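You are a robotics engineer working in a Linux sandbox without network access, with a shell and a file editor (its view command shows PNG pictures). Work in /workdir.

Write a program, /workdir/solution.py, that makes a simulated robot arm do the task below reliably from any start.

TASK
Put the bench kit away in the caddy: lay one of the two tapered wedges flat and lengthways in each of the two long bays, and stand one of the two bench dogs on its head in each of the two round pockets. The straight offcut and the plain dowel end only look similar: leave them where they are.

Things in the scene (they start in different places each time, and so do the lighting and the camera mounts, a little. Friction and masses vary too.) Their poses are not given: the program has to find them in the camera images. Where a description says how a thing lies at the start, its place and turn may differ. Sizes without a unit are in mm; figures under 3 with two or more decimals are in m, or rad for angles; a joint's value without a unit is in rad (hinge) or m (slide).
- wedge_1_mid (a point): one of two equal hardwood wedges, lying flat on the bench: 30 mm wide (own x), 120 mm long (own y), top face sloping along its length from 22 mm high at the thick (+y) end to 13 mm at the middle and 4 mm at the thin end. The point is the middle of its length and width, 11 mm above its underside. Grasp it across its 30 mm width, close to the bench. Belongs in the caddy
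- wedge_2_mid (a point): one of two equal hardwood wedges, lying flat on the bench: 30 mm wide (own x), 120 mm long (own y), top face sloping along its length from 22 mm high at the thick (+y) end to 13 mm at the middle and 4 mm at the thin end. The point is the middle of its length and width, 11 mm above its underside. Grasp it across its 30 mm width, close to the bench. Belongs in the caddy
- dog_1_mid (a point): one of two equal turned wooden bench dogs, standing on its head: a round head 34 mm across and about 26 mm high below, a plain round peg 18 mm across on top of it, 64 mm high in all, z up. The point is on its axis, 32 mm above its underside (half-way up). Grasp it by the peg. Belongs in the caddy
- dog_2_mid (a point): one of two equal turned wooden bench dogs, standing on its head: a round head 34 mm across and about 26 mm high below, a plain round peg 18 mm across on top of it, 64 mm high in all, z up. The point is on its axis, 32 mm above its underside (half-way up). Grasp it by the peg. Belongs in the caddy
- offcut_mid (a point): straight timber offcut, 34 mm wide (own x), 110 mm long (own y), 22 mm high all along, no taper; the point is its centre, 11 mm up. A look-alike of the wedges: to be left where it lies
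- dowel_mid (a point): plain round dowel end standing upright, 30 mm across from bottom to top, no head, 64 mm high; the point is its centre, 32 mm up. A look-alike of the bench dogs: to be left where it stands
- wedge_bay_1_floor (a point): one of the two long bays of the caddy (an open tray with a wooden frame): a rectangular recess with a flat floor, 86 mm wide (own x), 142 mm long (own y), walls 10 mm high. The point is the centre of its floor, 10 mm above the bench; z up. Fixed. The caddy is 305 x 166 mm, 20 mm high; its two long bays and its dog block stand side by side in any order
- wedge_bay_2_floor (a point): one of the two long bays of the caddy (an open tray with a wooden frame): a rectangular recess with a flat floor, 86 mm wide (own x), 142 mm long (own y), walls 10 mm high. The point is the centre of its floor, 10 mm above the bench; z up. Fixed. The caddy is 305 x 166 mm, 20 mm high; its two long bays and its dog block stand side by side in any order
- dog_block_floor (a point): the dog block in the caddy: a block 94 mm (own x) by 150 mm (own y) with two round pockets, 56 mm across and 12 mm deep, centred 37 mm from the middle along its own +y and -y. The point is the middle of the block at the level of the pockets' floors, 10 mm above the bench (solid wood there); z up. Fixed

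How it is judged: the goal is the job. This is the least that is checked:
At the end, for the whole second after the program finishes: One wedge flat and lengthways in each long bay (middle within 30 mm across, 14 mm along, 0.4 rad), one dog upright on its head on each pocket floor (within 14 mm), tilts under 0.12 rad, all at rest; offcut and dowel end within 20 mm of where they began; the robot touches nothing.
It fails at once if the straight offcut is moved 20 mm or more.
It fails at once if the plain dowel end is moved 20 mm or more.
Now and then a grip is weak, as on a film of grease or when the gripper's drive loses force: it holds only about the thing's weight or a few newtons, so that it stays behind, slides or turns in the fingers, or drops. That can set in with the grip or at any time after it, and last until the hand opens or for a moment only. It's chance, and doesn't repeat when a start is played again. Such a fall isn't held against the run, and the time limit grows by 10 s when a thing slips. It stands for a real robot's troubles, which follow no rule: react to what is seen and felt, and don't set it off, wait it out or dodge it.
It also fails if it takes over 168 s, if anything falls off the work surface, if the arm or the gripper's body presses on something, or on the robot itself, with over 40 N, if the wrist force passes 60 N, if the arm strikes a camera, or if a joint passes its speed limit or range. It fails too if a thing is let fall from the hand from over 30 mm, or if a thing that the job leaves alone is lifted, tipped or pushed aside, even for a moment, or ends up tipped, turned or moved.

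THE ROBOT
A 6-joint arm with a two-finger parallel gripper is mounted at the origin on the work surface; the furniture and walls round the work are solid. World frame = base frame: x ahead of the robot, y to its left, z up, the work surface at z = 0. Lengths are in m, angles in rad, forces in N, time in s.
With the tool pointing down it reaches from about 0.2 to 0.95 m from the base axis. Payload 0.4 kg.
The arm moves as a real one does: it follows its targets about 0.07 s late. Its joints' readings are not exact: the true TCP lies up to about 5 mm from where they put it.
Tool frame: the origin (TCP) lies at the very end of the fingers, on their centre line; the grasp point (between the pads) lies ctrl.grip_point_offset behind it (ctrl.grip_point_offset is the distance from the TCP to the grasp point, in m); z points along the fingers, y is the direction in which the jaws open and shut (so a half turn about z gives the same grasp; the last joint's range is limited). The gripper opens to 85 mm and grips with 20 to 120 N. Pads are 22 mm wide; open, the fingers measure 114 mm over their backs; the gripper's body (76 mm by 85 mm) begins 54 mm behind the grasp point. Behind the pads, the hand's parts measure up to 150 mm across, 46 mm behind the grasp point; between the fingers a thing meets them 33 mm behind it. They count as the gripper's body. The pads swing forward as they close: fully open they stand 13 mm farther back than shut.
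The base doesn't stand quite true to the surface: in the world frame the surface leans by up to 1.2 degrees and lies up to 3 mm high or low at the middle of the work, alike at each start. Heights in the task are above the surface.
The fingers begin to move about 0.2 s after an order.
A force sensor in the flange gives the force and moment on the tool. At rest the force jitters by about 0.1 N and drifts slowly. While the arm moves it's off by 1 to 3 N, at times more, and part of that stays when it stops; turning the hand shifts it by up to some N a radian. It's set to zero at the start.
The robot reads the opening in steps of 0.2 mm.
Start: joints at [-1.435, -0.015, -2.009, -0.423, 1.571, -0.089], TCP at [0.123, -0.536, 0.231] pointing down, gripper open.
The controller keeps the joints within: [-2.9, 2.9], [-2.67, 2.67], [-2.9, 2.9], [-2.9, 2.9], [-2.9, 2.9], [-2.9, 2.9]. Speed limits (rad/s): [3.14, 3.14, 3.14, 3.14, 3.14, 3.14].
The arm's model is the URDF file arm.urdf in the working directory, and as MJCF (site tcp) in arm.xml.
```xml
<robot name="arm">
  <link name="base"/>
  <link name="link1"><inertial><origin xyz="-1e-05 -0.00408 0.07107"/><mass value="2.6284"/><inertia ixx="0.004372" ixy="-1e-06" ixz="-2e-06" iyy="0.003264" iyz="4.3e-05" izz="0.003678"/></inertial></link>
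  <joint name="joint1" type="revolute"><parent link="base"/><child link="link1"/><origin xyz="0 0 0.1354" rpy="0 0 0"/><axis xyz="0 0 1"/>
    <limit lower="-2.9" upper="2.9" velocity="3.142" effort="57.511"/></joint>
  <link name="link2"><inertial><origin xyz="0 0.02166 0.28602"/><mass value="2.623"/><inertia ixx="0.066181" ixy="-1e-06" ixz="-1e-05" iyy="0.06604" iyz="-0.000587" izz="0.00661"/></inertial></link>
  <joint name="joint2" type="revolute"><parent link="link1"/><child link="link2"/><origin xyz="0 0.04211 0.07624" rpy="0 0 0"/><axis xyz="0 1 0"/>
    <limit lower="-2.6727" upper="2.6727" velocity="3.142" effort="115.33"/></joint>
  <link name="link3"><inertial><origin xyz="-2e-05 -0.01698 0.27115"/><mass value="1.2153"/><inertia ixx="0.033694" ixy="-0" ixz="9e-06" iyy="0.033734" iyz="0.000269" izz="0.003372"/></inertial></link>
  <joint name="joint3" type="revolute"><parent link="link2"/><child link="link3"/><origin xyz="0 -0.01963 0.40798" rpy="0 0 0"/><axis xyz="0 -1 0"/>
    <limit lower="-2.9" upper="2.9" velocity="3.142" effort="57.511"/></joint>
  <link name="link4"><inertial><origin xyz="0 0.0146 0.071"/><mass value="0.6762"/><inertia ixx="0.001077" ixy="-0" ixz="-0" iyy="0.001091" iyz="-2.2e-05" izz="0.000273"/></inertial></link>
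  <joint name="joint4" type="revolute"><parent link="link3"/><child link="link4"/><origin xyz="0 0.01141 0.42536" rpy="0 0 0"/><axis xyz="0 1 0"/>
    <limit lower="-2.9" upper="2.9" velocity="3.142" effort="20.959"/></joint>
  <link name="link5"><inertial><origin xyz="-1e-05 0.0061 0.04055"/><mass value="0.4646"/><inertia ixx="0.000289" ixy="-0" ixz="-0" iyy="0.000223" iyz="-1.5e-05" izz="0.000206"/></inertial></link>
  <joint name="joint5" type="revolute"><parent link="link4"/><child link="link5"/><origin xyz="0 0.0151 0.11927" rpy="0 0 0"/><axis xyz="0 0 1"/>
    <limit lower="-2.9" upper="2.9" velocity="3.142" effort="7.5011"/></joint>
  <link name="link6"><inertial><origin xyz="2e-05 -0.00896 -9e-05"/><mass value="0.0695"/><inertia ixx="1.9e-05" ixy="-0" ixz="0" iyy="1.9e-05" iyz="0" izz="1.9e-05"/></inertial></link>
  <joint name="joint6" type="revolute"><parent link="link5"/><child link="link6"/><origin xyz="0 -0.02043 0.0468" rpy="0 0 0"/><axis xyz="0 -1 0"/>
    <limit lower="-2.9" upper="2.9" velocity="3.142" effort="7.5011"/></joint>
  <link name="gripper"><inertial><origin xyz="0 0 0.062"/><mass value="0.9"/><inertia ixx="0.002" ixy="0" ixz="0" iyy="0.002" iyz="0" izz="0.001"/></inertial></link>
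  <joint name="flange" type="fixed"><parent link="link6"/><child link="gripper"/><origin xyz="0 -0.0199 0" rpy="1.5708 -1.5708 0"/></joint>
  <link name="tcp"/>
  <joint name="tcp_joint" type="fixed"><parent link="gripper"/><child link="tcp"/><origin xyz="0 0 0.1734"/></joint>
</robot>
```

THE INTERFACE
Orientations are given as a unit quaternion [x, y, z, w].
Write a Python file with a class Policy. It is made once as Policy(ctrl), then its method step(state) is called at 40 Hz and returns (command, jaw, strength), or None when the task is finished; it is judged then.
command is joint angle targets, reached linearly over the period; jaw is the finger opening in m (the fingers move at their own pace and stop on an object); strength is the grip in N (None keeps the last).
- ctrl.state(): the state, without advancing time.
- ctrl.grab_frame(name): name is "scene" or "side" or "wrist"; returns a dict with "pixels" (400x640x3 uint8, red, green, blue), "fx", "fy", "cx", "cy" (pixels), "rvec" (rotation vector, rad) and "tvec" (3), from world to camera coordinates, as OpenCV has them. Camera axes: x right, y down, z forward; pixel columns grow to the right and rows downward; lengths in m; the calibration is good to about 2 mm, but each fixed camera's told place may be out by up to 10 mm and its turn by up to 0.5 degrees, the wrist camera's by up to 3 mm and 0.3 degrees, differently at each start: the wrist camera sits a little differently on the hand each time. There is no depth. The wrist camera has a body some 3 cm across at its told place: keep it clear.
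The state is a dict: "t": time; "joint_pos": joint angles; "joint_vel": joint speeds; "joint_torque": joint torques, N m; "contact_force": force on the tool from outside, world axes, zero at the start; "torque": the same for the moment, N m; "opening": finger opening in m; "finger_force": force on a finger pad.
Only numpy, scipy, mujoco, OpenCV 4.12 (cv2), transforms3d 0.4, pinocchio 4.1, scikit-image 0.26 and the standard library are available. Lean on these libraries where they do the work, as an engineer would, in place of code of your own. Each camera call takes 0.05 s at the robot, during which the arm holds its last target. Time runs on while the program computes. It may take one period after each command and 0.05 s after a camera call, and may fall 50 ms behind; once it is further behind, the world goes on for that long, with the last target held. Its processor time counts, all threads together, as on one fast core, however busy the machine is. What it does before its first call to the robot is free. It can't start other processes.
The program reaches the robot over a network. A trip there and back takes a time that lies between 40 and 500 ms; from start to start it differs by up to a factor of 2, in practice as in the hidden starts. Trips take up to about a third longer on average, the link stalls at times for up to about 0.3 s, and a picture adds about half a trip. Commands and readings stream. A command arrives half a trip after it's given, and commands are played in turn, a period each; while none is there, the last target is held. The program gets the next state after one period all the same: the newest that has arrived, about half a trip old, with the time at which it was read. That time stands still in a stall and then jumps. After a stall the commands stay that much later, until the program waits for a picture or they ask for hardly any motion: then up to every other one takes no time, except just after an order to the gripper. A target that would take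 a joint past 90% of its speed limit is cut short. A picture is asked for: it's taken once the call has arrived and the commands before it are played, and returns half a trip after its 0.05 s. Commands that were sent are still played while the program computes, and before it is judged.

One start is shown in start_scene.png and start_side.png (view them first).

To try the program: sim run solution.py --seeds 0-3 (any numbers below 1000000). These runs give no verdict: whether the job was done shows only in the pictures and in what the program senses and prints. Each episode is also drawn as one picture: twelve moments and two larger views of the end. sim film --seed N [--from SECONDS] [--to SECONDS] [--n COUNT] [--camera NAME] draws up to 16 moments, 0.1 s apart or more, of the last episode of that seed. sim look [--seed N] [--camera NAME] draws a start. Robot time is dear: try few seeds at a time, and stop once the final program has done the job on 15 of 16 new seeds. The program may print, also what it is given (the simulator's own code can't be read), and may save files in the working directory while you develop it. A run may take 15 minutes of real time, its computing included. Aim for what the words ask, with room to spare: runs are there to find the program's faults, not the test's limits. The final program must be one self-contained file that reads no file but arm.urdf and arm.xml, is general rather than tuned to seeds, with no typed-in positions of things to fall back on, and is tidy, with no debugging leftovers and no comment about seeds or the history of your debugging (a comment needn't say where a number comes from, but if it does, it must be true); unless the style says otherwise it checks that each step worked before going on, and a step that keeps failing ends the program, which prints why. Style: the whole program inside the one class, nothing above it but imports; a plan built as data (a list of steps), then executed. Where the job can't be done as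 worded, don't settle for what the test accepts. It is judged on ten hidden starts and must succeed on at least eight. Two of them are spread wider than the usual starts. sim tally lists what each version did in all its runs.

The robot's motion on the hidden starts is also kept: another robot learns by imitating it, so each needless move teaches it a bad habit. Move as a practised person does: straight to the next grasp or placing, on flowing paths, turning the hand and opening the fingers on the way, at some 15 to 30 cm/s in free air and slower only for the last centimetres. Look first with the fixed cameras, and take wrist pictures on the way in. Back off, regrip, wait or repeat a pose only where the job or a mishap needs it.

```bash
cd /workdir; ls -la; cat arm.xml; sim --help; nproc
```

View /workdir/start_scene.png

View /workdir/start_side.png

```text
total 700
drwxr-xr-x  3 agent agent   4096 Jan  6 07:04 .
drwxr-xr-x 23 root  root    4096 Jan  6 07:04 ..
-rw-r--r--  1 agent agent   3029 Jan  1  1970 arm.urdf
-rw-r--r--  1 agent agent   2070 Jan  1  1970 arm.xml
drwxr-xr-x  2 agent agent   4096 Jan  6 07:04 pics
-rw-r--r--  1 agent agent 314857 Jan  1  1970 start_scene.png
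-rw-r--r--  1 agent agent 377953 Jan  1  1970 start_side.png
<mujoco model="arm">
  <compiler angle="radian" eulerseq="XYZ"/>
  <worldbody>
    <body name="link1" pos="0 0 0.1354" euler="0 0 0">
      <joint name="joint1" axis="0 0 1" range="-2.9 2.9" armature="0.273"/>
      <inertial pos="-1e-05 -0.00408 0.07107" mass="2.6284" fullinertia="0.004372 0.003264 0.003678 -1e-06 -2e-06 4.3e-05"/>
      <body name="link2" pos="0 0.04211 0.07624" euler="0 0 0">
        <joint name="joint2" axis="0 1 0" range="-2.6727 2.6727" armature="0.505"/>
        <inertial pos="0 0.02166 0.28602" mass="2.623" fullinertia="0.066181 0.06604 0.00661 -1e-06 -1e-05 -0.000587"/>
        <body name="link3" pos="0 -0.01963 0.40798" euler="0 0 0">
          <joint name="joint3" axis="0 -1 0" range="-2.9 2.9" armature="0.174"/>
          <inertial pos="-2e-05 -0.01698 0.27115" mass="1.2153" fullinertia="0.033694 0.033734 0.003372 -0 9e-06 0.000269"/>
          <body name="link4" pos="0 0.01141 0.42536" euler="0 0 0">
            <joint name="joint4" axis="0 1 0" range="-2.9 2.9" armature="0.0328"/>
            <inertial pos="0 0.0146 0.071" mass="0.6762" fullinertia="0.001077 0.001091 0.000273 -0 -0 -2.2e-05"/>
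            <body name="link5" pos="0 0.0151 0.11927" euler="0 0 0">
              <joint name="joint5" axis="0 0 1" range="-2.9 2.9" armature="0.0101"/>
              <inertial pos="-1e-05 0.0061 0.04055" mass="0.4646" fullinertia="0.000289 0.000223 0.000206 -0 -0 -1.5e-05"/>
              <body name="link6" pos="0 -0.02043 0.0468" euler="0 0 0">
                <joint name="joint6" axis="0 -1 0" range="-2.9 2.9" armature="0.00369"/>
                <inertial pos="2e-05 -0.00896 -9e-05" mass="0.0695" fullinertia="1.9e-05 1.9e-05 1.9e-05 -0 0 0"/>
                <body name="gripper" pos="0 -0.0199 0" euler="1.5708 -1.5708 0">
                  <inertial pos="0 0 0.062" mass="0.9" diaginertia="0.002 0.002 0.001"/>
                  <site name="tcp" pos="0 0 0.1734"/>
                </body>
              </body>
            </body>
          </body>
        </body>
      </body>
    </body>
  </worldbody>
</mujoco>usage: sim [-h] {run,look,film,tally} ...

positional arguments:
  {run,look,film,tally}

options:
  -h, --help            show this help message and exit
4
```

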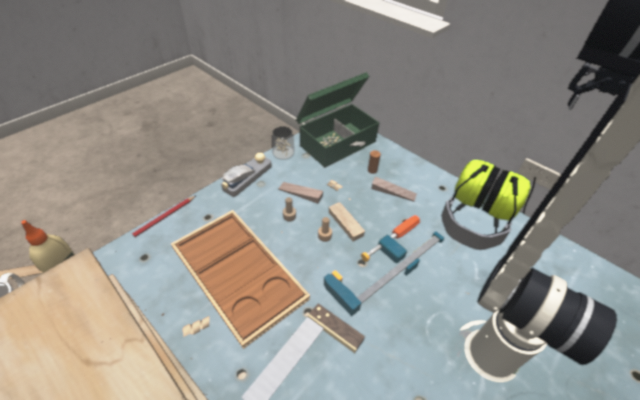

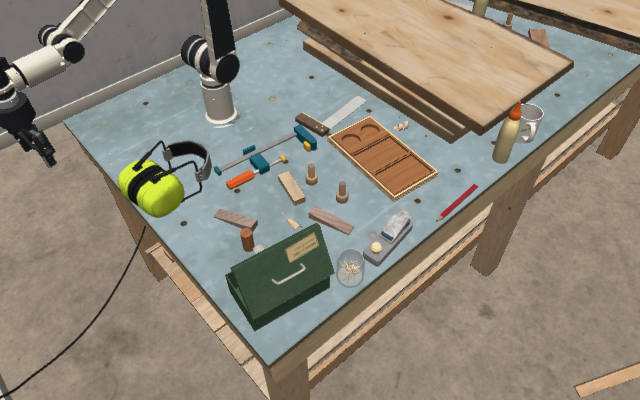

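```bash
cd /workdir; for c in run look film tally; do sim $c --help; done; sim tally; for s in 1 2 3; do sim look --seed $s; done; sim look --seed 1 --camera wrist; ls pics; python3 -V; python3 -c "import matplotlib"
```

```text
usage: sim run [-h] [--seeds SEEDS] [--film] program

positional arguments:
  program

options:
  -h, --help     show this help message and exit
  --seeds SEEDS
  --film
usage: sim look [-h] [--seed SEED] [--camera CAMERA]

options:
  -h, --help       show this help message and exit
  --seed SEED
  --camera CAMERA
usage: sim film [-h] [--seed SEED] [--from START] [--to STOP] [--n N]
                [--camera CAMERA]

options:
  -h, --help       show this help message and exit
  --seed SEED
  --from START
  --to STOP
  --n N
  --camera CAMERA
usage: sim tally [-h] [program]

positional arguments:
  program

options:
  -h, --help  show this help message and exit
no runs yet
picture: /workdir/pics/look_1.png
picture: /workdir/pics/look_2.png
picture: /workdir/pics/look_3.png
picture: /workdir/pics/look_4.png
look_1.png
look_2.png
look_3.png
look_4.png
Python 3.13.15
Traceback (most recent call last):
  File "<string>", line 1, in <module>
    import matplotlib
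ModuleNotFoundError: No module named 'matplotlib'
```

View /workdir/pics/look_1.png

View /workdir/pics/look_2.png

View /workdir/pics/look_3.png

View /workdir/pics/look_4.png

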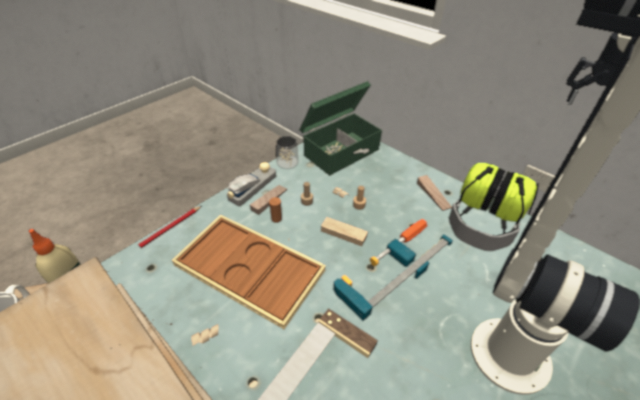

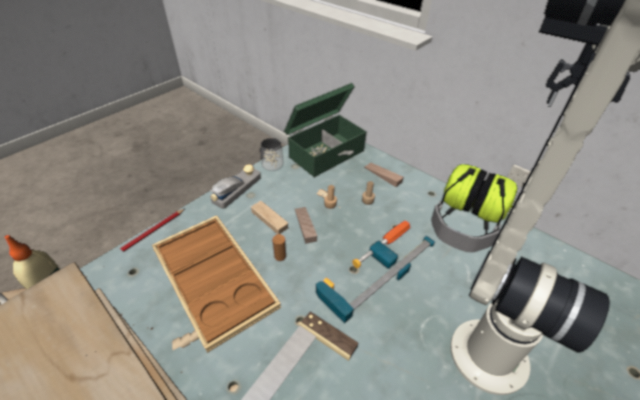

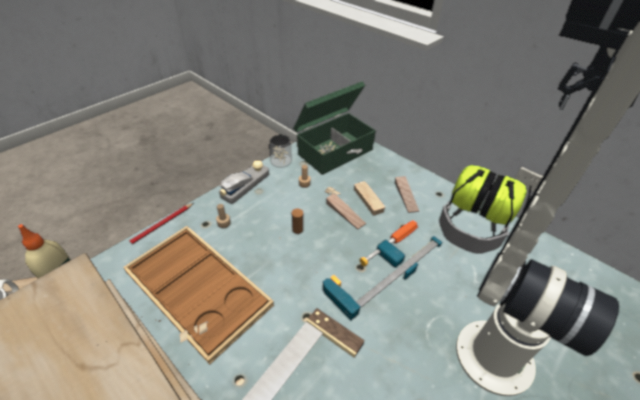

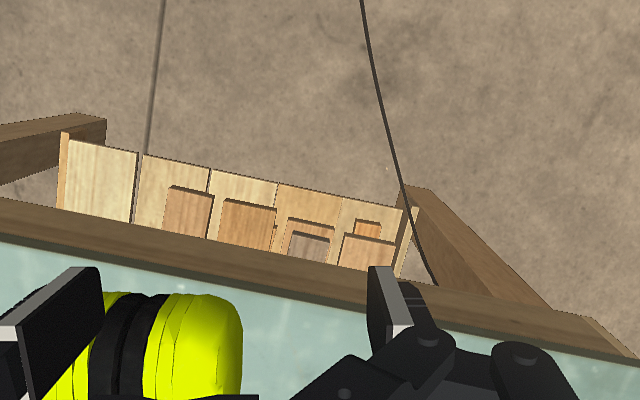

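```bash
cd /workdir; mkdir -p dev data; cat > dev/cap.py <<'E'
import numpy as np, pickle, time, os
class Policy:
    def __init__(s, ctrl):
        s.c=ctrl; s.n=0
        print([a for a in dir(ctrl) if not a.startswith('_')], ctrl.grip_point_offset)
    def step(s, st):
        d={'st':st}
        for n in ('scene','side','wrist'):
            d[n]=s.c.grab_frame(n); print(n, s.c.state()['t'])
        k=len([f for f in os.listdir('/workdir/data') if f.startswith('cap')])
        pickle.dump(d,open('/workdir/data/cap%d_%d.pkl'%(k,os.getpid()),'wb'))
        if k==0:
            print(st)
            for n in ('scene','side','wrist'): print({a:b for a,b in d[n].items() if a!='pixels'})
        return None
E
sim run dev/cap.py --seeds 0-1; ls data
```

```text
seed 0: ran (1.95 s)
  peaks (forces smoothed over 0.04 s; joint_speed as a share of its limit): {'wrist_N': 0.64, 'joint_speed': 0.0}
  printed:
    ['Unreachable', 'grab_frame', 'grip_point_offset', 'state'] 0.0187
    scene 0.1583
    side 0.3833
    wrist 0.6
seed 1: ran (1.8 s)
  peaks (forces smoothed over 0.04 s; joint_speed as a share of its limit): {'wrist_N': 0.64, 'joint_speed': 0.0}
  printed:
    ['Unreachable', 'grab_frame', 'grip_point_offset', 'state'] 0.0187
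    scene 0.1333
    side 0.2917
    wrist 0.4667
    {'t': 0.0, 'joint_pos': array([-1.43348521, -0.01325466, -2.01231846, -0.41889222,  1.5720212 ,
           -0.0891988 ]), 'joint_vel': array([-0.00039791,  0.00024778, -0.00104242, -0.00018735,  0.00205139,
            0.00150086]), 'joint_torque': array([-1.25193102e-01, -1.28392672e+01,  1.36215508e+01, -2.82627022e+00,
           -1.18792015e-02,  9.20185638e-03]), 'contact_force': array([0., 0., 0.]), 'torque': array([0.00659031, 0.00439329, 0.0024833 ]), 'finger_force': 0.0, 'opening': 0.08537600000000001}
    {'fx': 373.54862365290035, 'fy': 373.54862365290035, 'cx': 312.9367105881394, 'cy': 200.59716359817352, 'rvec': array([ 0.97690988, -2.45626164,  1.02433242]), 'tvec': array([0.37102282, 0.28618509, 0.69136426])}
    {'fx': 509.3084329959548, 'fy': 509.3084329959548, 'cx': 318.4074049457774, 'cy': 196.36428199120158, 'rvec': array([ 2.23502332,  1.05662546, -0.38729927]), 'tvec': array([-0.27526672, -0.28327207,  1.66768447])}
    {'fx': 439.5710619018315, 'fy': 439.5710619018315, 'cx': 315.4841597714314, 'cy': 195.2858793705541, 'rvec': array([-0.34808883,  3.06394526,  0.42208174]), 'tvec': array([-0.02492575,  0.49247395,  0.52149926])}
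2 run
cap0_987.pkl
cap1_988.pkl
```

```bash
cd /workdir; sim run dev/cap.py --seeds 2-13 >/dev/null; ls data; cat > dev/v.py <<'E'
import numpy as np, pickle, glob, cv2, mujoco
from scipy.spatial.transform import Rotation as R
np.set_printoptions(precision=4,suppress=True)
m=mujoco.MjModel.from_xml_path('arm.xml'); d=mujoco.MjData(m)
fs=sorted(glob.glob('data/cap*'),key=lambda f:int(f.split('cap')[1].split('_')[0]))
def ortho(f,z,x0=0.15,x1=0.9,y0=-0.5,y1=0.4,res=0.0015):
    Rm=cv2.Rodrigues(f['rvec'])[0];K=np.array([[f['fx'],0,f['cx']],[0,f['fy'],f['cy']],[0,0,1]])
    A=np.array([[0,-res,x1],[-res,0,y1],[0,0,z],[0,0,1]])
    H=K@np.c_[Rm,f['tvec']]@A
    return cv2.warpPerspective(f['pixels'],H,(int((y1-y0)/res),int((x1-x0)/res)),flags=cv2.WARP_INVERSE_MAP|cv2.INTER_CUBIC)
ims=[]
for fn in fs:
    D=pickle.load(open(fn,'rb'))
    d.qpos[:]=D['st']['joint_pos']; mujoco.mj_kinematics(m,d)
    Rt=d.site_xmat[0].reshape(3,3);pt=d.site_xpos[0]
    for n in ('scene','side','wrist'):
        f=D[n];Rm=cv2.Rodrigues(f['rvec'])[0];C=-Rm.T@f['tvec']
        if n=='wrist': print(n,Rt.T@(C-pt),R.from_matrix(Rt.T@Rm.T).as_euler('xyz',degrees=True),f['fx'])
        else: print(n,C,f['fx'],end=' ')
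    ims.append(np.hstack([ortho(D['scene'],0.0),ortho(D['side'],0.0)]))
print(Rt,Rt.T@Rm.T)
for k in range(0,len(ims)-2,3): cv2.imwrite('pics/o%d.png'%k,np.vstack(ims[k:k+3])[...,::-1])
E
python3 dev/v.py
```

```text
cap0_987.pkl
cap10_1089.pkl
cap11_1092.pkl
cap12_1098.pkl
cap13_1095.pkl
cap1_988.pkl
cap2_1025.pkl
cap3_1026.pkl
cap4_1030.pkl
cap5_1028.pkl
cap6_1060.pkl
cap7_1057.pkl
cap8_1063.pkl
cap9_1065.pkl
scene [0.0544 0.4609 0.6944] 373.54862365290035 side [ 1.177  -0.6159  1.0828] 509.3084329959548 wrist [ 0.0659  0.026  -0.142 ] [-15.1479   0.026   90.0269] 439.5710619018315
scene [0.0365 0.4413 0.6952] 373.54862365290035 side [ 1.1595 -0.6202  1.059 ] 509.3084329959548 wrist [ 0.0659  0.026  -0.142 ] [-15.1524   0.0255  90.0271] 439.5710619018315
scene [0.0305 0.4442 0.6998] 373.54862365290035 side [ 1.1832 -0.6185  1.0786] 509.3084329959548 wrist [ 0.0659  0.026  -0.1419] [-15.1568   0.0251  90.027 ] 439.5710619018315
scene [0.0413 0.4567 0.7046] 373.54862365290035 side [ 1.1589 -0.6191  1.0759] 509.3084329959548 wrist [ 0.0659  0.026  -0.142 ] [-15.1515   0.0258  90.027 ] 439.5710619018315
scene [0.0434 0.4719 0.6964] 373.54862365290035 side [ 1.1868 -0.6255  1.0699] 509.3084329959548 wrist [ 0.0659  0.026  -0.142 ] [-15.1474   0.0261  90.0271] 439.5710619018315
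scene [0.0467 0.4668 0.7194] 373.54862365290035 side [ 1.1668 -0.616   1.084 ] 509.3084329959548 wrist [ 0.0659  0.026  -0.1419] [-15.1577   0.0251  90.027 ] 439.5710619018315
scene [0.0222 0.4513 0.691 ] 373.54862365290035 side [ 1.1599 -0.6373  1.0548] 509.3084329959548 wrist [ 0.0659  0.026  -0.1419] [-15.1548   0.0254  90.027 ] 439.5710619018315
scene [0.0548 0.473  0.7211] 373.54862365290035 side [ 1.1603 -0.6226  1.0875] 509.3084329959548 wrist [ 0.0659  0.026  -0.142 ] [-15.1466   0.0259  90.0267] 439.5710619018315
scene [0.0234 0.4606 0.7137] 373.54862365290035 side [ 1.1859 -0.6136  1.0782] 509.3084329959548 wrist [ 0.0659  0.026  -0.142 ] [-15.1491   0.026   90.0268] 439.5710619018315
scene [0.0312 0.4754 0.6936] 373.54862365290035 side [ 1.1764 -0.6383  1.0655] 509.3084329959548 wrist [ 0.0659  0.026  -0.1419] [-15.157    0.0251  90.0271] 439.5710619018315
scene [0.0233 0.4661 0.6932] 373.54862365290035 side [ 1.1737 -0.5966  1.0618] 509.3084329959548 wrist [ 0.0659  0.026  -0.1419] [-15.1565   0.0253  90.0271] 439.5710619018315
scene [0.0229 0.466  0.7132] 373.54862365290035 side [ 1.1661 -0.6234  1.0684] 509.3084329959548 wrist [ 0.0659  0.026  -0.1419] [-15.1553   0.0254  90.027 ] 439.5710619018315
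scene [0.04   0.4608 0.6952] 373.54862365290035 side [ 1.187  -0.6395  1.0672] 509.3084329959548 wrist [ 0.0659  0.026  -0.1419] [-15.157    0.0252  90.0271] 439.5710619018315
scene [0.0513 0.46   0.7064] 373.54862365290035 side [ 1.181  -0.6314  1.0827] 509.3084329959548 wrist [ 0.0659  0.026  -0.142 ] [-15.1493   0.0259  90.027 ] 439.5710619018315
[[ 0.2246 -0.9745 -0.0001]
 [-0.9744 -0.2246  0.0095]
 [-0.0092 -0.0021 -1.    ]] [[-0.0005 -0.9652 -0.2613]
 [ 1.     -0.0006  0.0003]
 [-0.0005 -0.2613  0.9652]]
```

View /workdir/pics/o0.png

View /workdir/pics/o3.png

View /workdir/pics/o6.png

View /workdir/pics/o9.png

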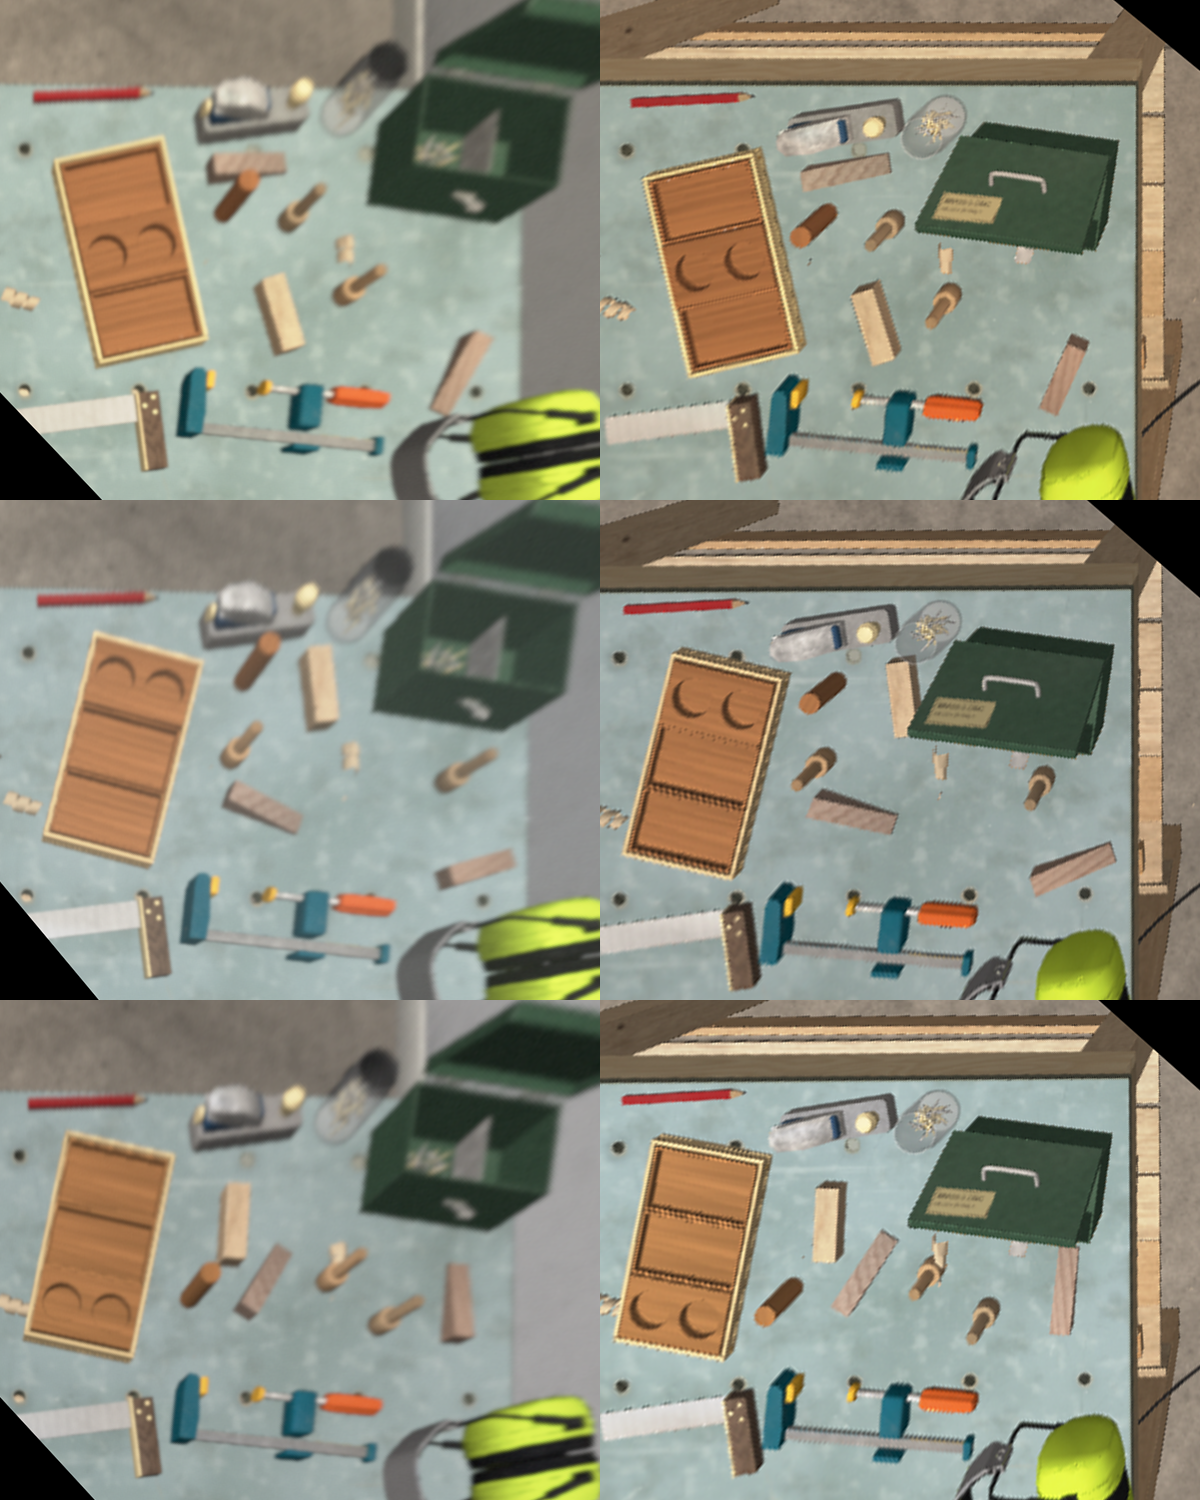

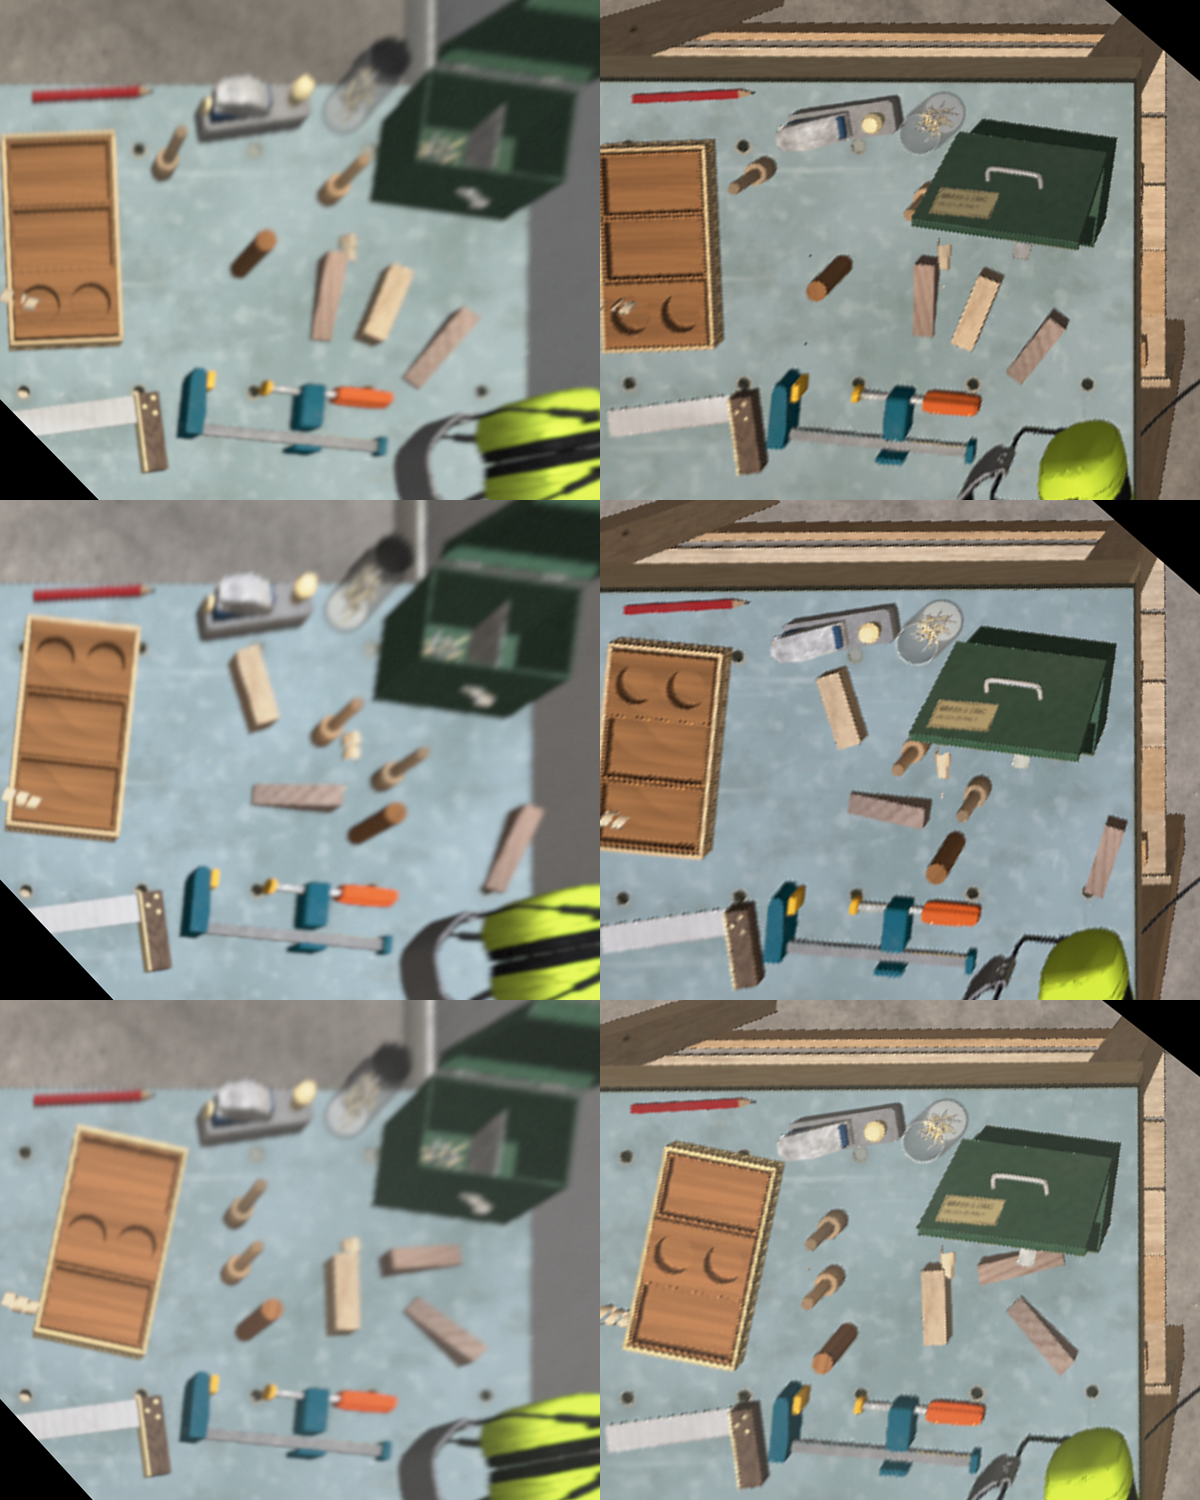

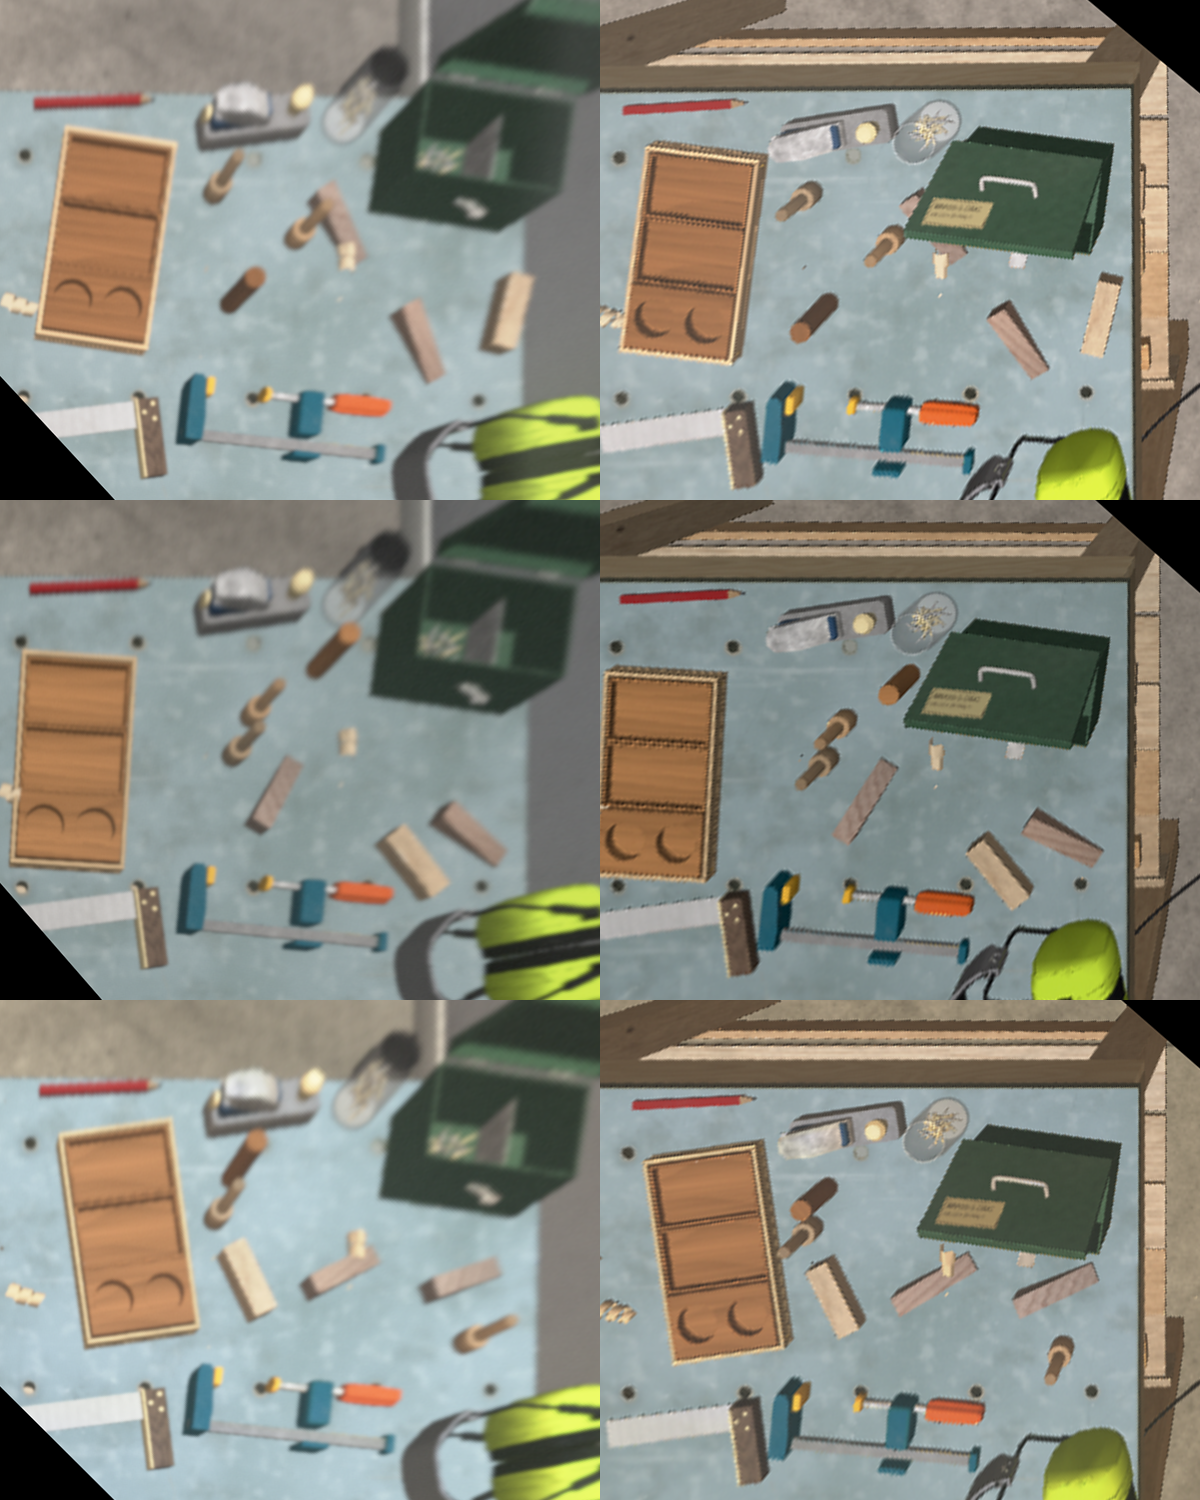

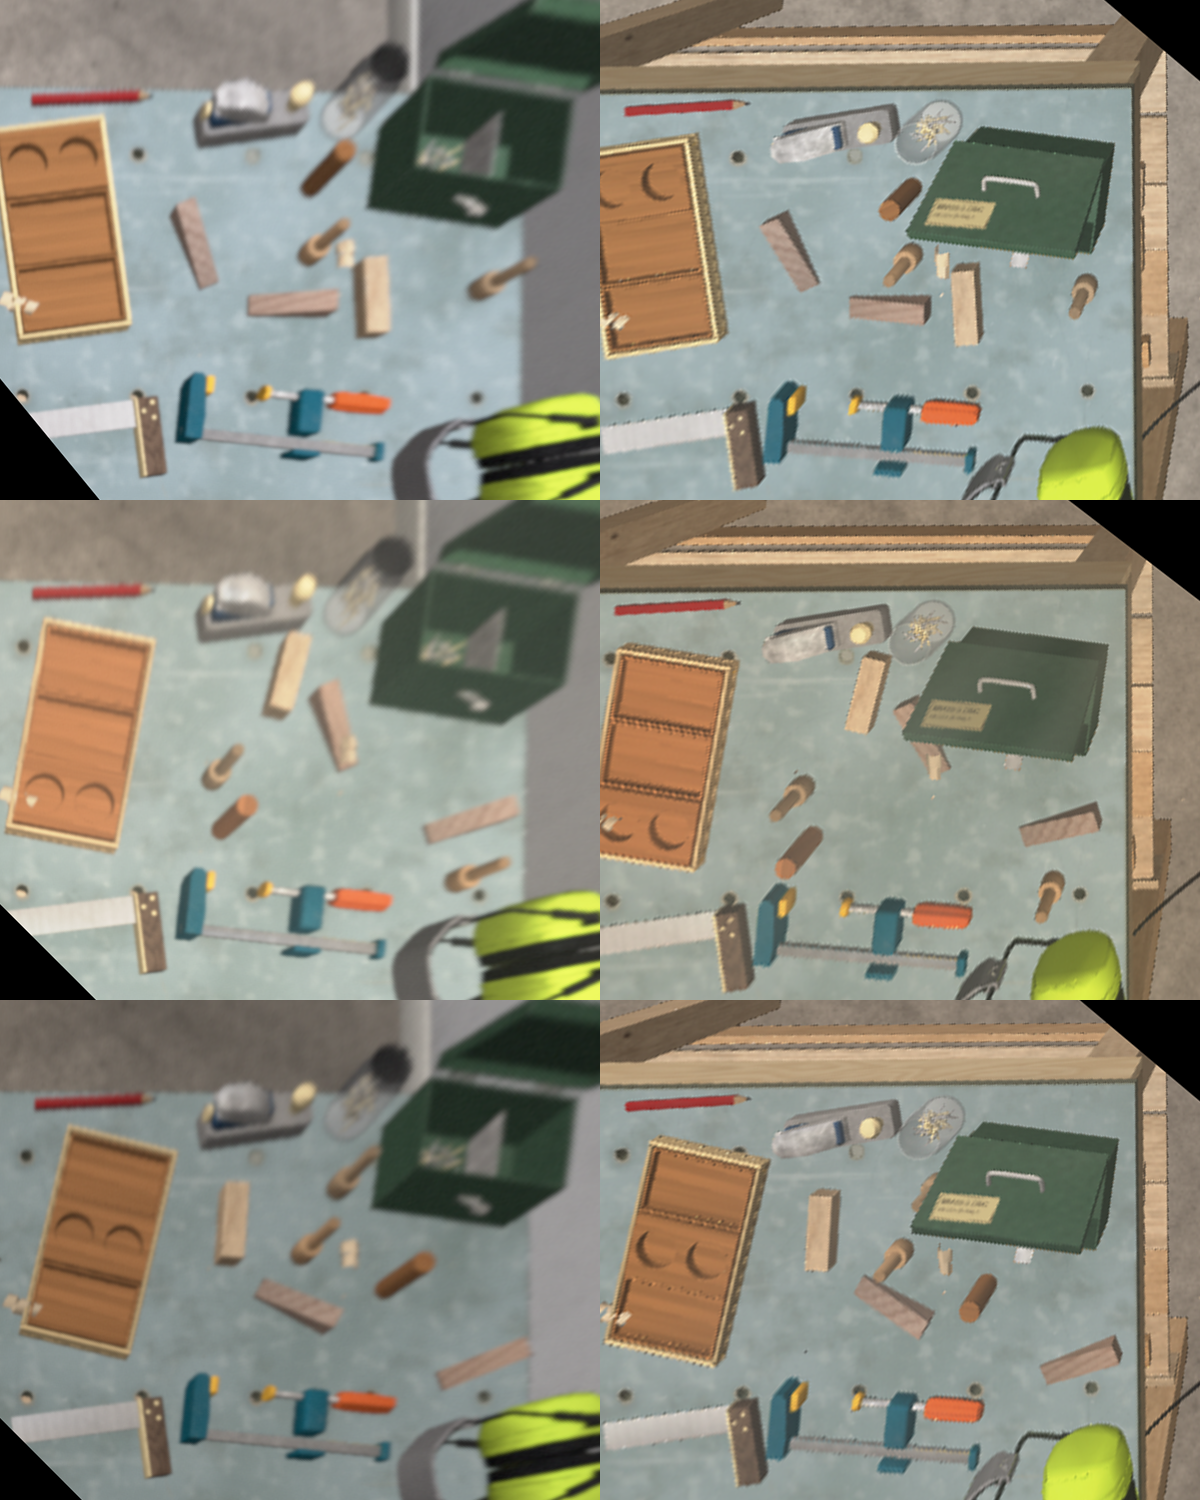

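```bash
cd /workdir; cat > dev/z.py <<'E'
import numpy as np, pickle, glob, cv2
D=pickle.load(open('data/cap0_987.pkl','rb'))
a=cv2.resize(D['scene']['pixels'][60:340,160:560],None,fx=3.5,fy=3.5,interpolation=cv2.INTER_CUBIC)
b=cv2.resize(D['side']['pixels'][80:360,90:490],None,fx=3.5,fy=3.5,interpolation=cv2.INTER_CUBIC)
cv2.imwrite('pics/za.png',a[...,::-1]);cv2.imwrite('pics/zb.png',b[...,::-1])
E
python3 dev/z.py
```

View /workdir/pics/za.png

View /workdir/pics/zb.png

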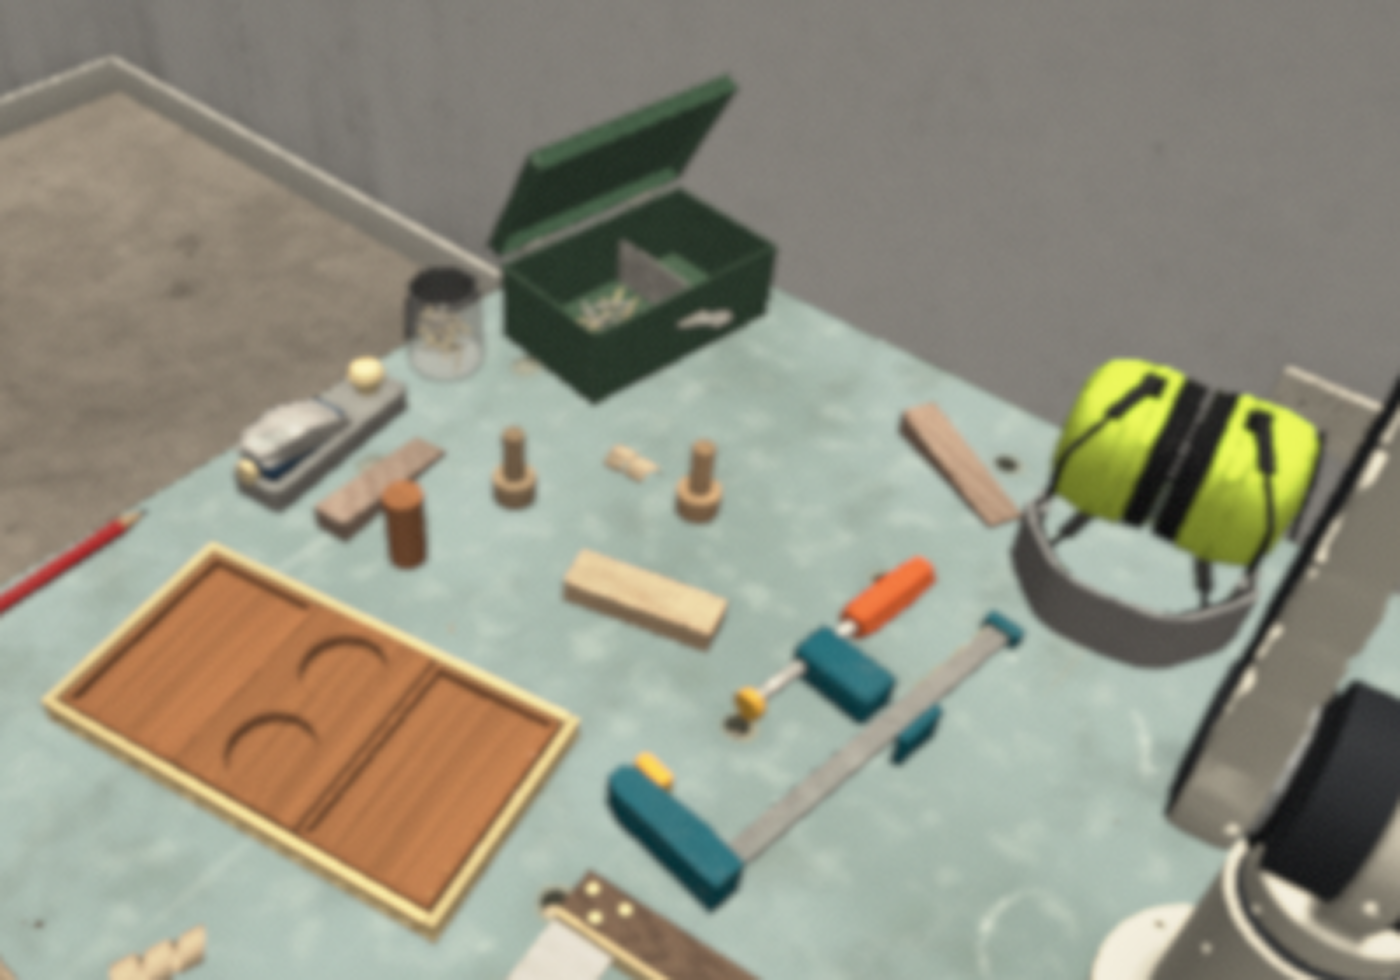

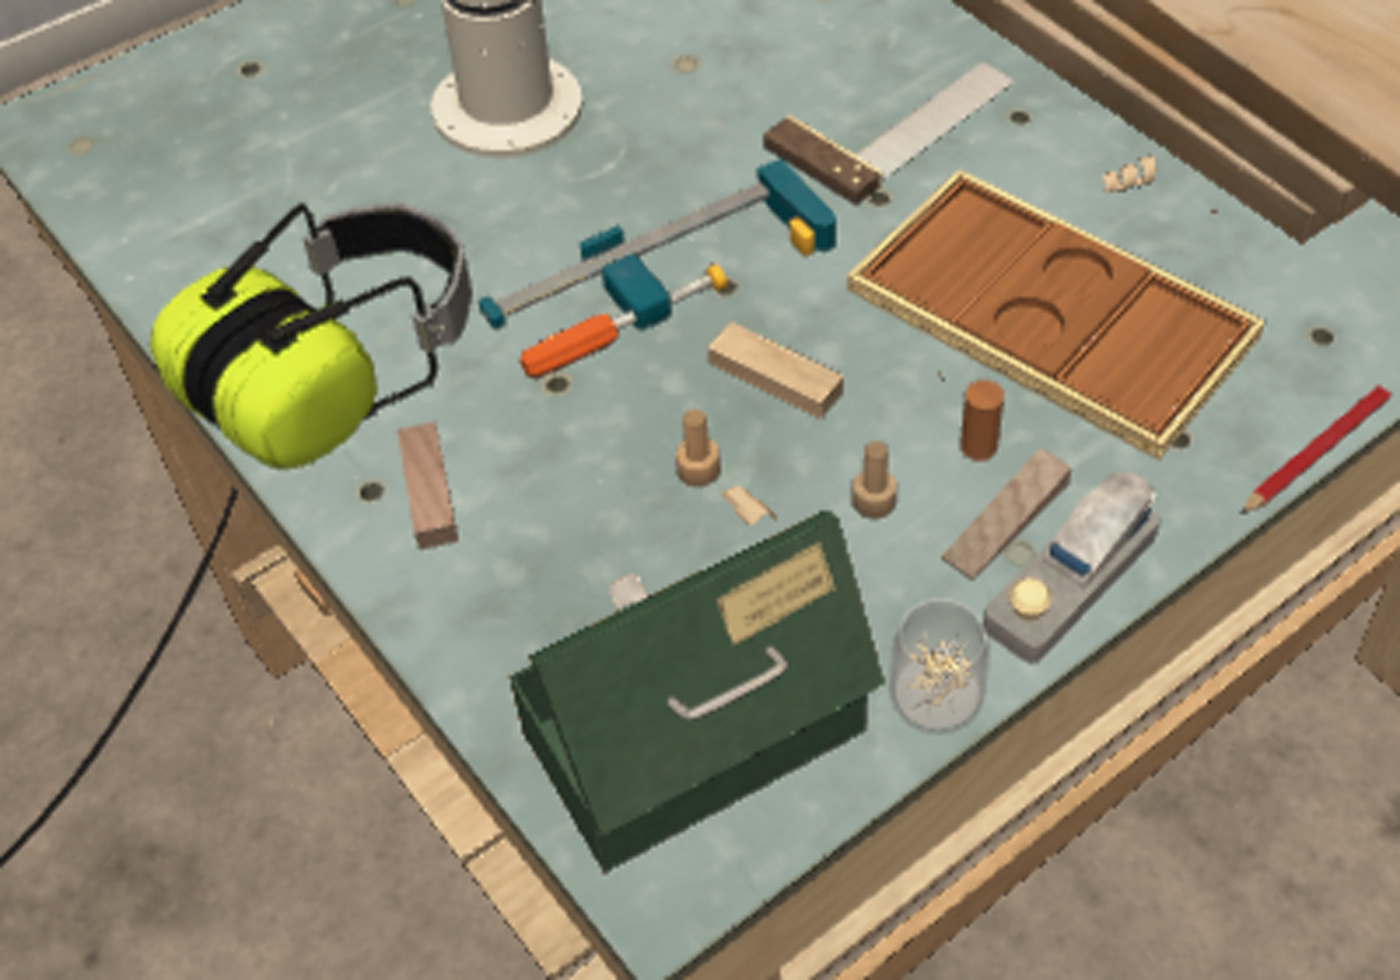

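```bash
cd /workdir; cat > dev/t.py <<'E'
import numpy as np, pickle, glob, cv2, mujoco
np.set_printoptions(precision=3,suppress=True)
D=pickle.load(open('data/cap0_987.pkl','rb'))
def P(f):
    return np.array([[f['fx'],0,f['cx']],[0,f['fy'],f['cy']],[0,0,1]])@np.c_[cv2.Rodrigues(f['rvec'])[0],f['tvec']]
def tri(a,b):
    a=np.array(a)/3.5+(160,60);b=np.array(b)/3.5+(90,80)
    X=cv2.triangulatePoints(P(D['scene']),P(D['side']),a,b)[:,0];return X[:3]/X[3]
for n,a,b in [('lid L',(532,152),(830,512)),('lid R',(730,75),(532,658)),('hinge L',(490,245),(882,685)),('box front R top',(776,248),(512,680)),('jar',(443,285),(940,635)),('knob',(365,372),(1030,597)),('dog',(703,447),(694,417)),('dowel',(402,495),(983,394)),('muff',(1155,385),(290,330)),('caddy',(580,720),(850,275)),('caddy',(213,545),(1160,445)),('clamp',(635,780),(822,215)),('plane',(290,425),(1120,500))]: print(n,tri(a,b))
def gp(f,uv,z):
    H=P(f);H=np.c_[H[:,:2],H[:,2]*z+H[:,3]];x=np.linalg.solve(H,[*uv,1]);return x[:2]/x[2]
for a in [(595,403),(768,315),(505,335)]: print(gp(D['scene'],np.array(a)/3.5+(160,60),0))
print(gp(D['side'],np.array((1305,240))/3.5+(90,80),0),gp(D['side'],np.array((960,0))/3.5+(90,80),0))
m=mujoco.MjModel.from_xml_path('arm.xml'); d=mujoco.MjData(m)
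from scipy.optimize import least_squares
def f(q,p,yaw):
    d.qpos[:]=q;mujoco.mj_kinematics(m,d);Rt=d.site_xmat[0].reshape(3,3)
    return np.r_[d.site_xpos[0]-p,Rt[:,2]-(0,0,-1),Rt[:,0]-(np.cos(yaw),np.sin(yaw),0)]
q0=np.array([0,-0.015,-2.009,-0.423,1.571,-0.089])
for p in [(.5,0,.01),(.33,-.1,.01),(.7,0.3,.01),(.7,0,.2)]:
  for yaw in (0,1):
    q=least_squares(f,q0,args=(p,yaw)).x;f(q,p,yaw);print(p,yaw,q,d.xpos[3:7].ravel())
E
python3 dev/t.py
```

```text
lid L [ 0.67  -0.168  0.192]
lid R [ 0.639 -0.371  0.189]
hinge L [ 0.733 -0.176  0.077]
box front R top [ 0.567 -0.357  0.06 ]
jar [ 0.726 -0.117  0.071]
knob [ 0.726 -0.028  0.034]
dog [ 0.458 -0.121  0.056]
dowel [0.58  0.062 0.058]
muff [ 0.236 -0.33   0.11 ]
caddy [0.384 0.096 0.012]
caddy [0.679 0.162 0.013]
clamp [0.324 0.114 0.027]
plane [0.711 0.07  0.05 ]
[ 0.593 -0.152]
[ 0.56  -0.343]
[ 0.711 -0.167]
[0.593 0.438] [0.152 0.439]
(0.5, 0, 0.01) 0 [-0.098  0.324 -2.324 -1.077  1.571 -0.098] [0.132 0.01  0.598 0.333 0.001 0.224 0.453 0.005 0.224 0.5   0.    0.203]
(0.5, 0, 0.01) 1 [-0.098  0.324 -2.324 -1.077  1.571 -1.098] [0.132 0.01  0.598 0.333 0.001 0.224 0.453 0.005 0.224 0.5   0.    0.203]
(0.33, -0.1, 0.01) 0 [-0.437  0.046 -2.719 -1.194  1.571 -0.437] [ 0.026  0.012  0.619  0.173 -0.043  0.224  0.288 -0.08   0.224  0.33
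 -0.1    0.203]
(0.33, -0.1, 0.01) 1 [-0.437  0.046 -2.719 -1.194  1.571 -1.437] [ 0.026  0.012  0.619  0.173 -0.043  0.224  0.288 -0.08   0.224  0.33
 -0.1    0.203]
(0.7, 0.3, 0.01) 0 [ 0.341  0.752 -1.555 -0.737  1.571  0.341] [0.255 0.114 0.509 0.549 0.23  0.224 0.656 0.284 0.224 0.7   0.3   0.203]
(0.7, 0.3, 0.01) 1 [ 0.341  0.752 -1.555 -0.737  1.571 -0.659] [0.255 0.114 0.509 0.549 0.23  0.224 0.656 0.284 0.224 0.7   0.3   0.203]
(0.7, 0, 0.2) 0 [-0.07   0.367 -1.638 -0.434  1.571 -0.07 ] [ 0.147  0.012  0.593  0.533 -0.003  0.414  0.653  0.003  0.414  0.7
  0.     0.393]
(0.7, 0, 0.2) 1 [-0.07   0.367 -1.638 -0.434  1.571 -1.07 ] [ 0.147  0.012  0.593  0.533 -0.003  0.414  0.653  0.003  0.414  0.7
  0.     0.393]
```

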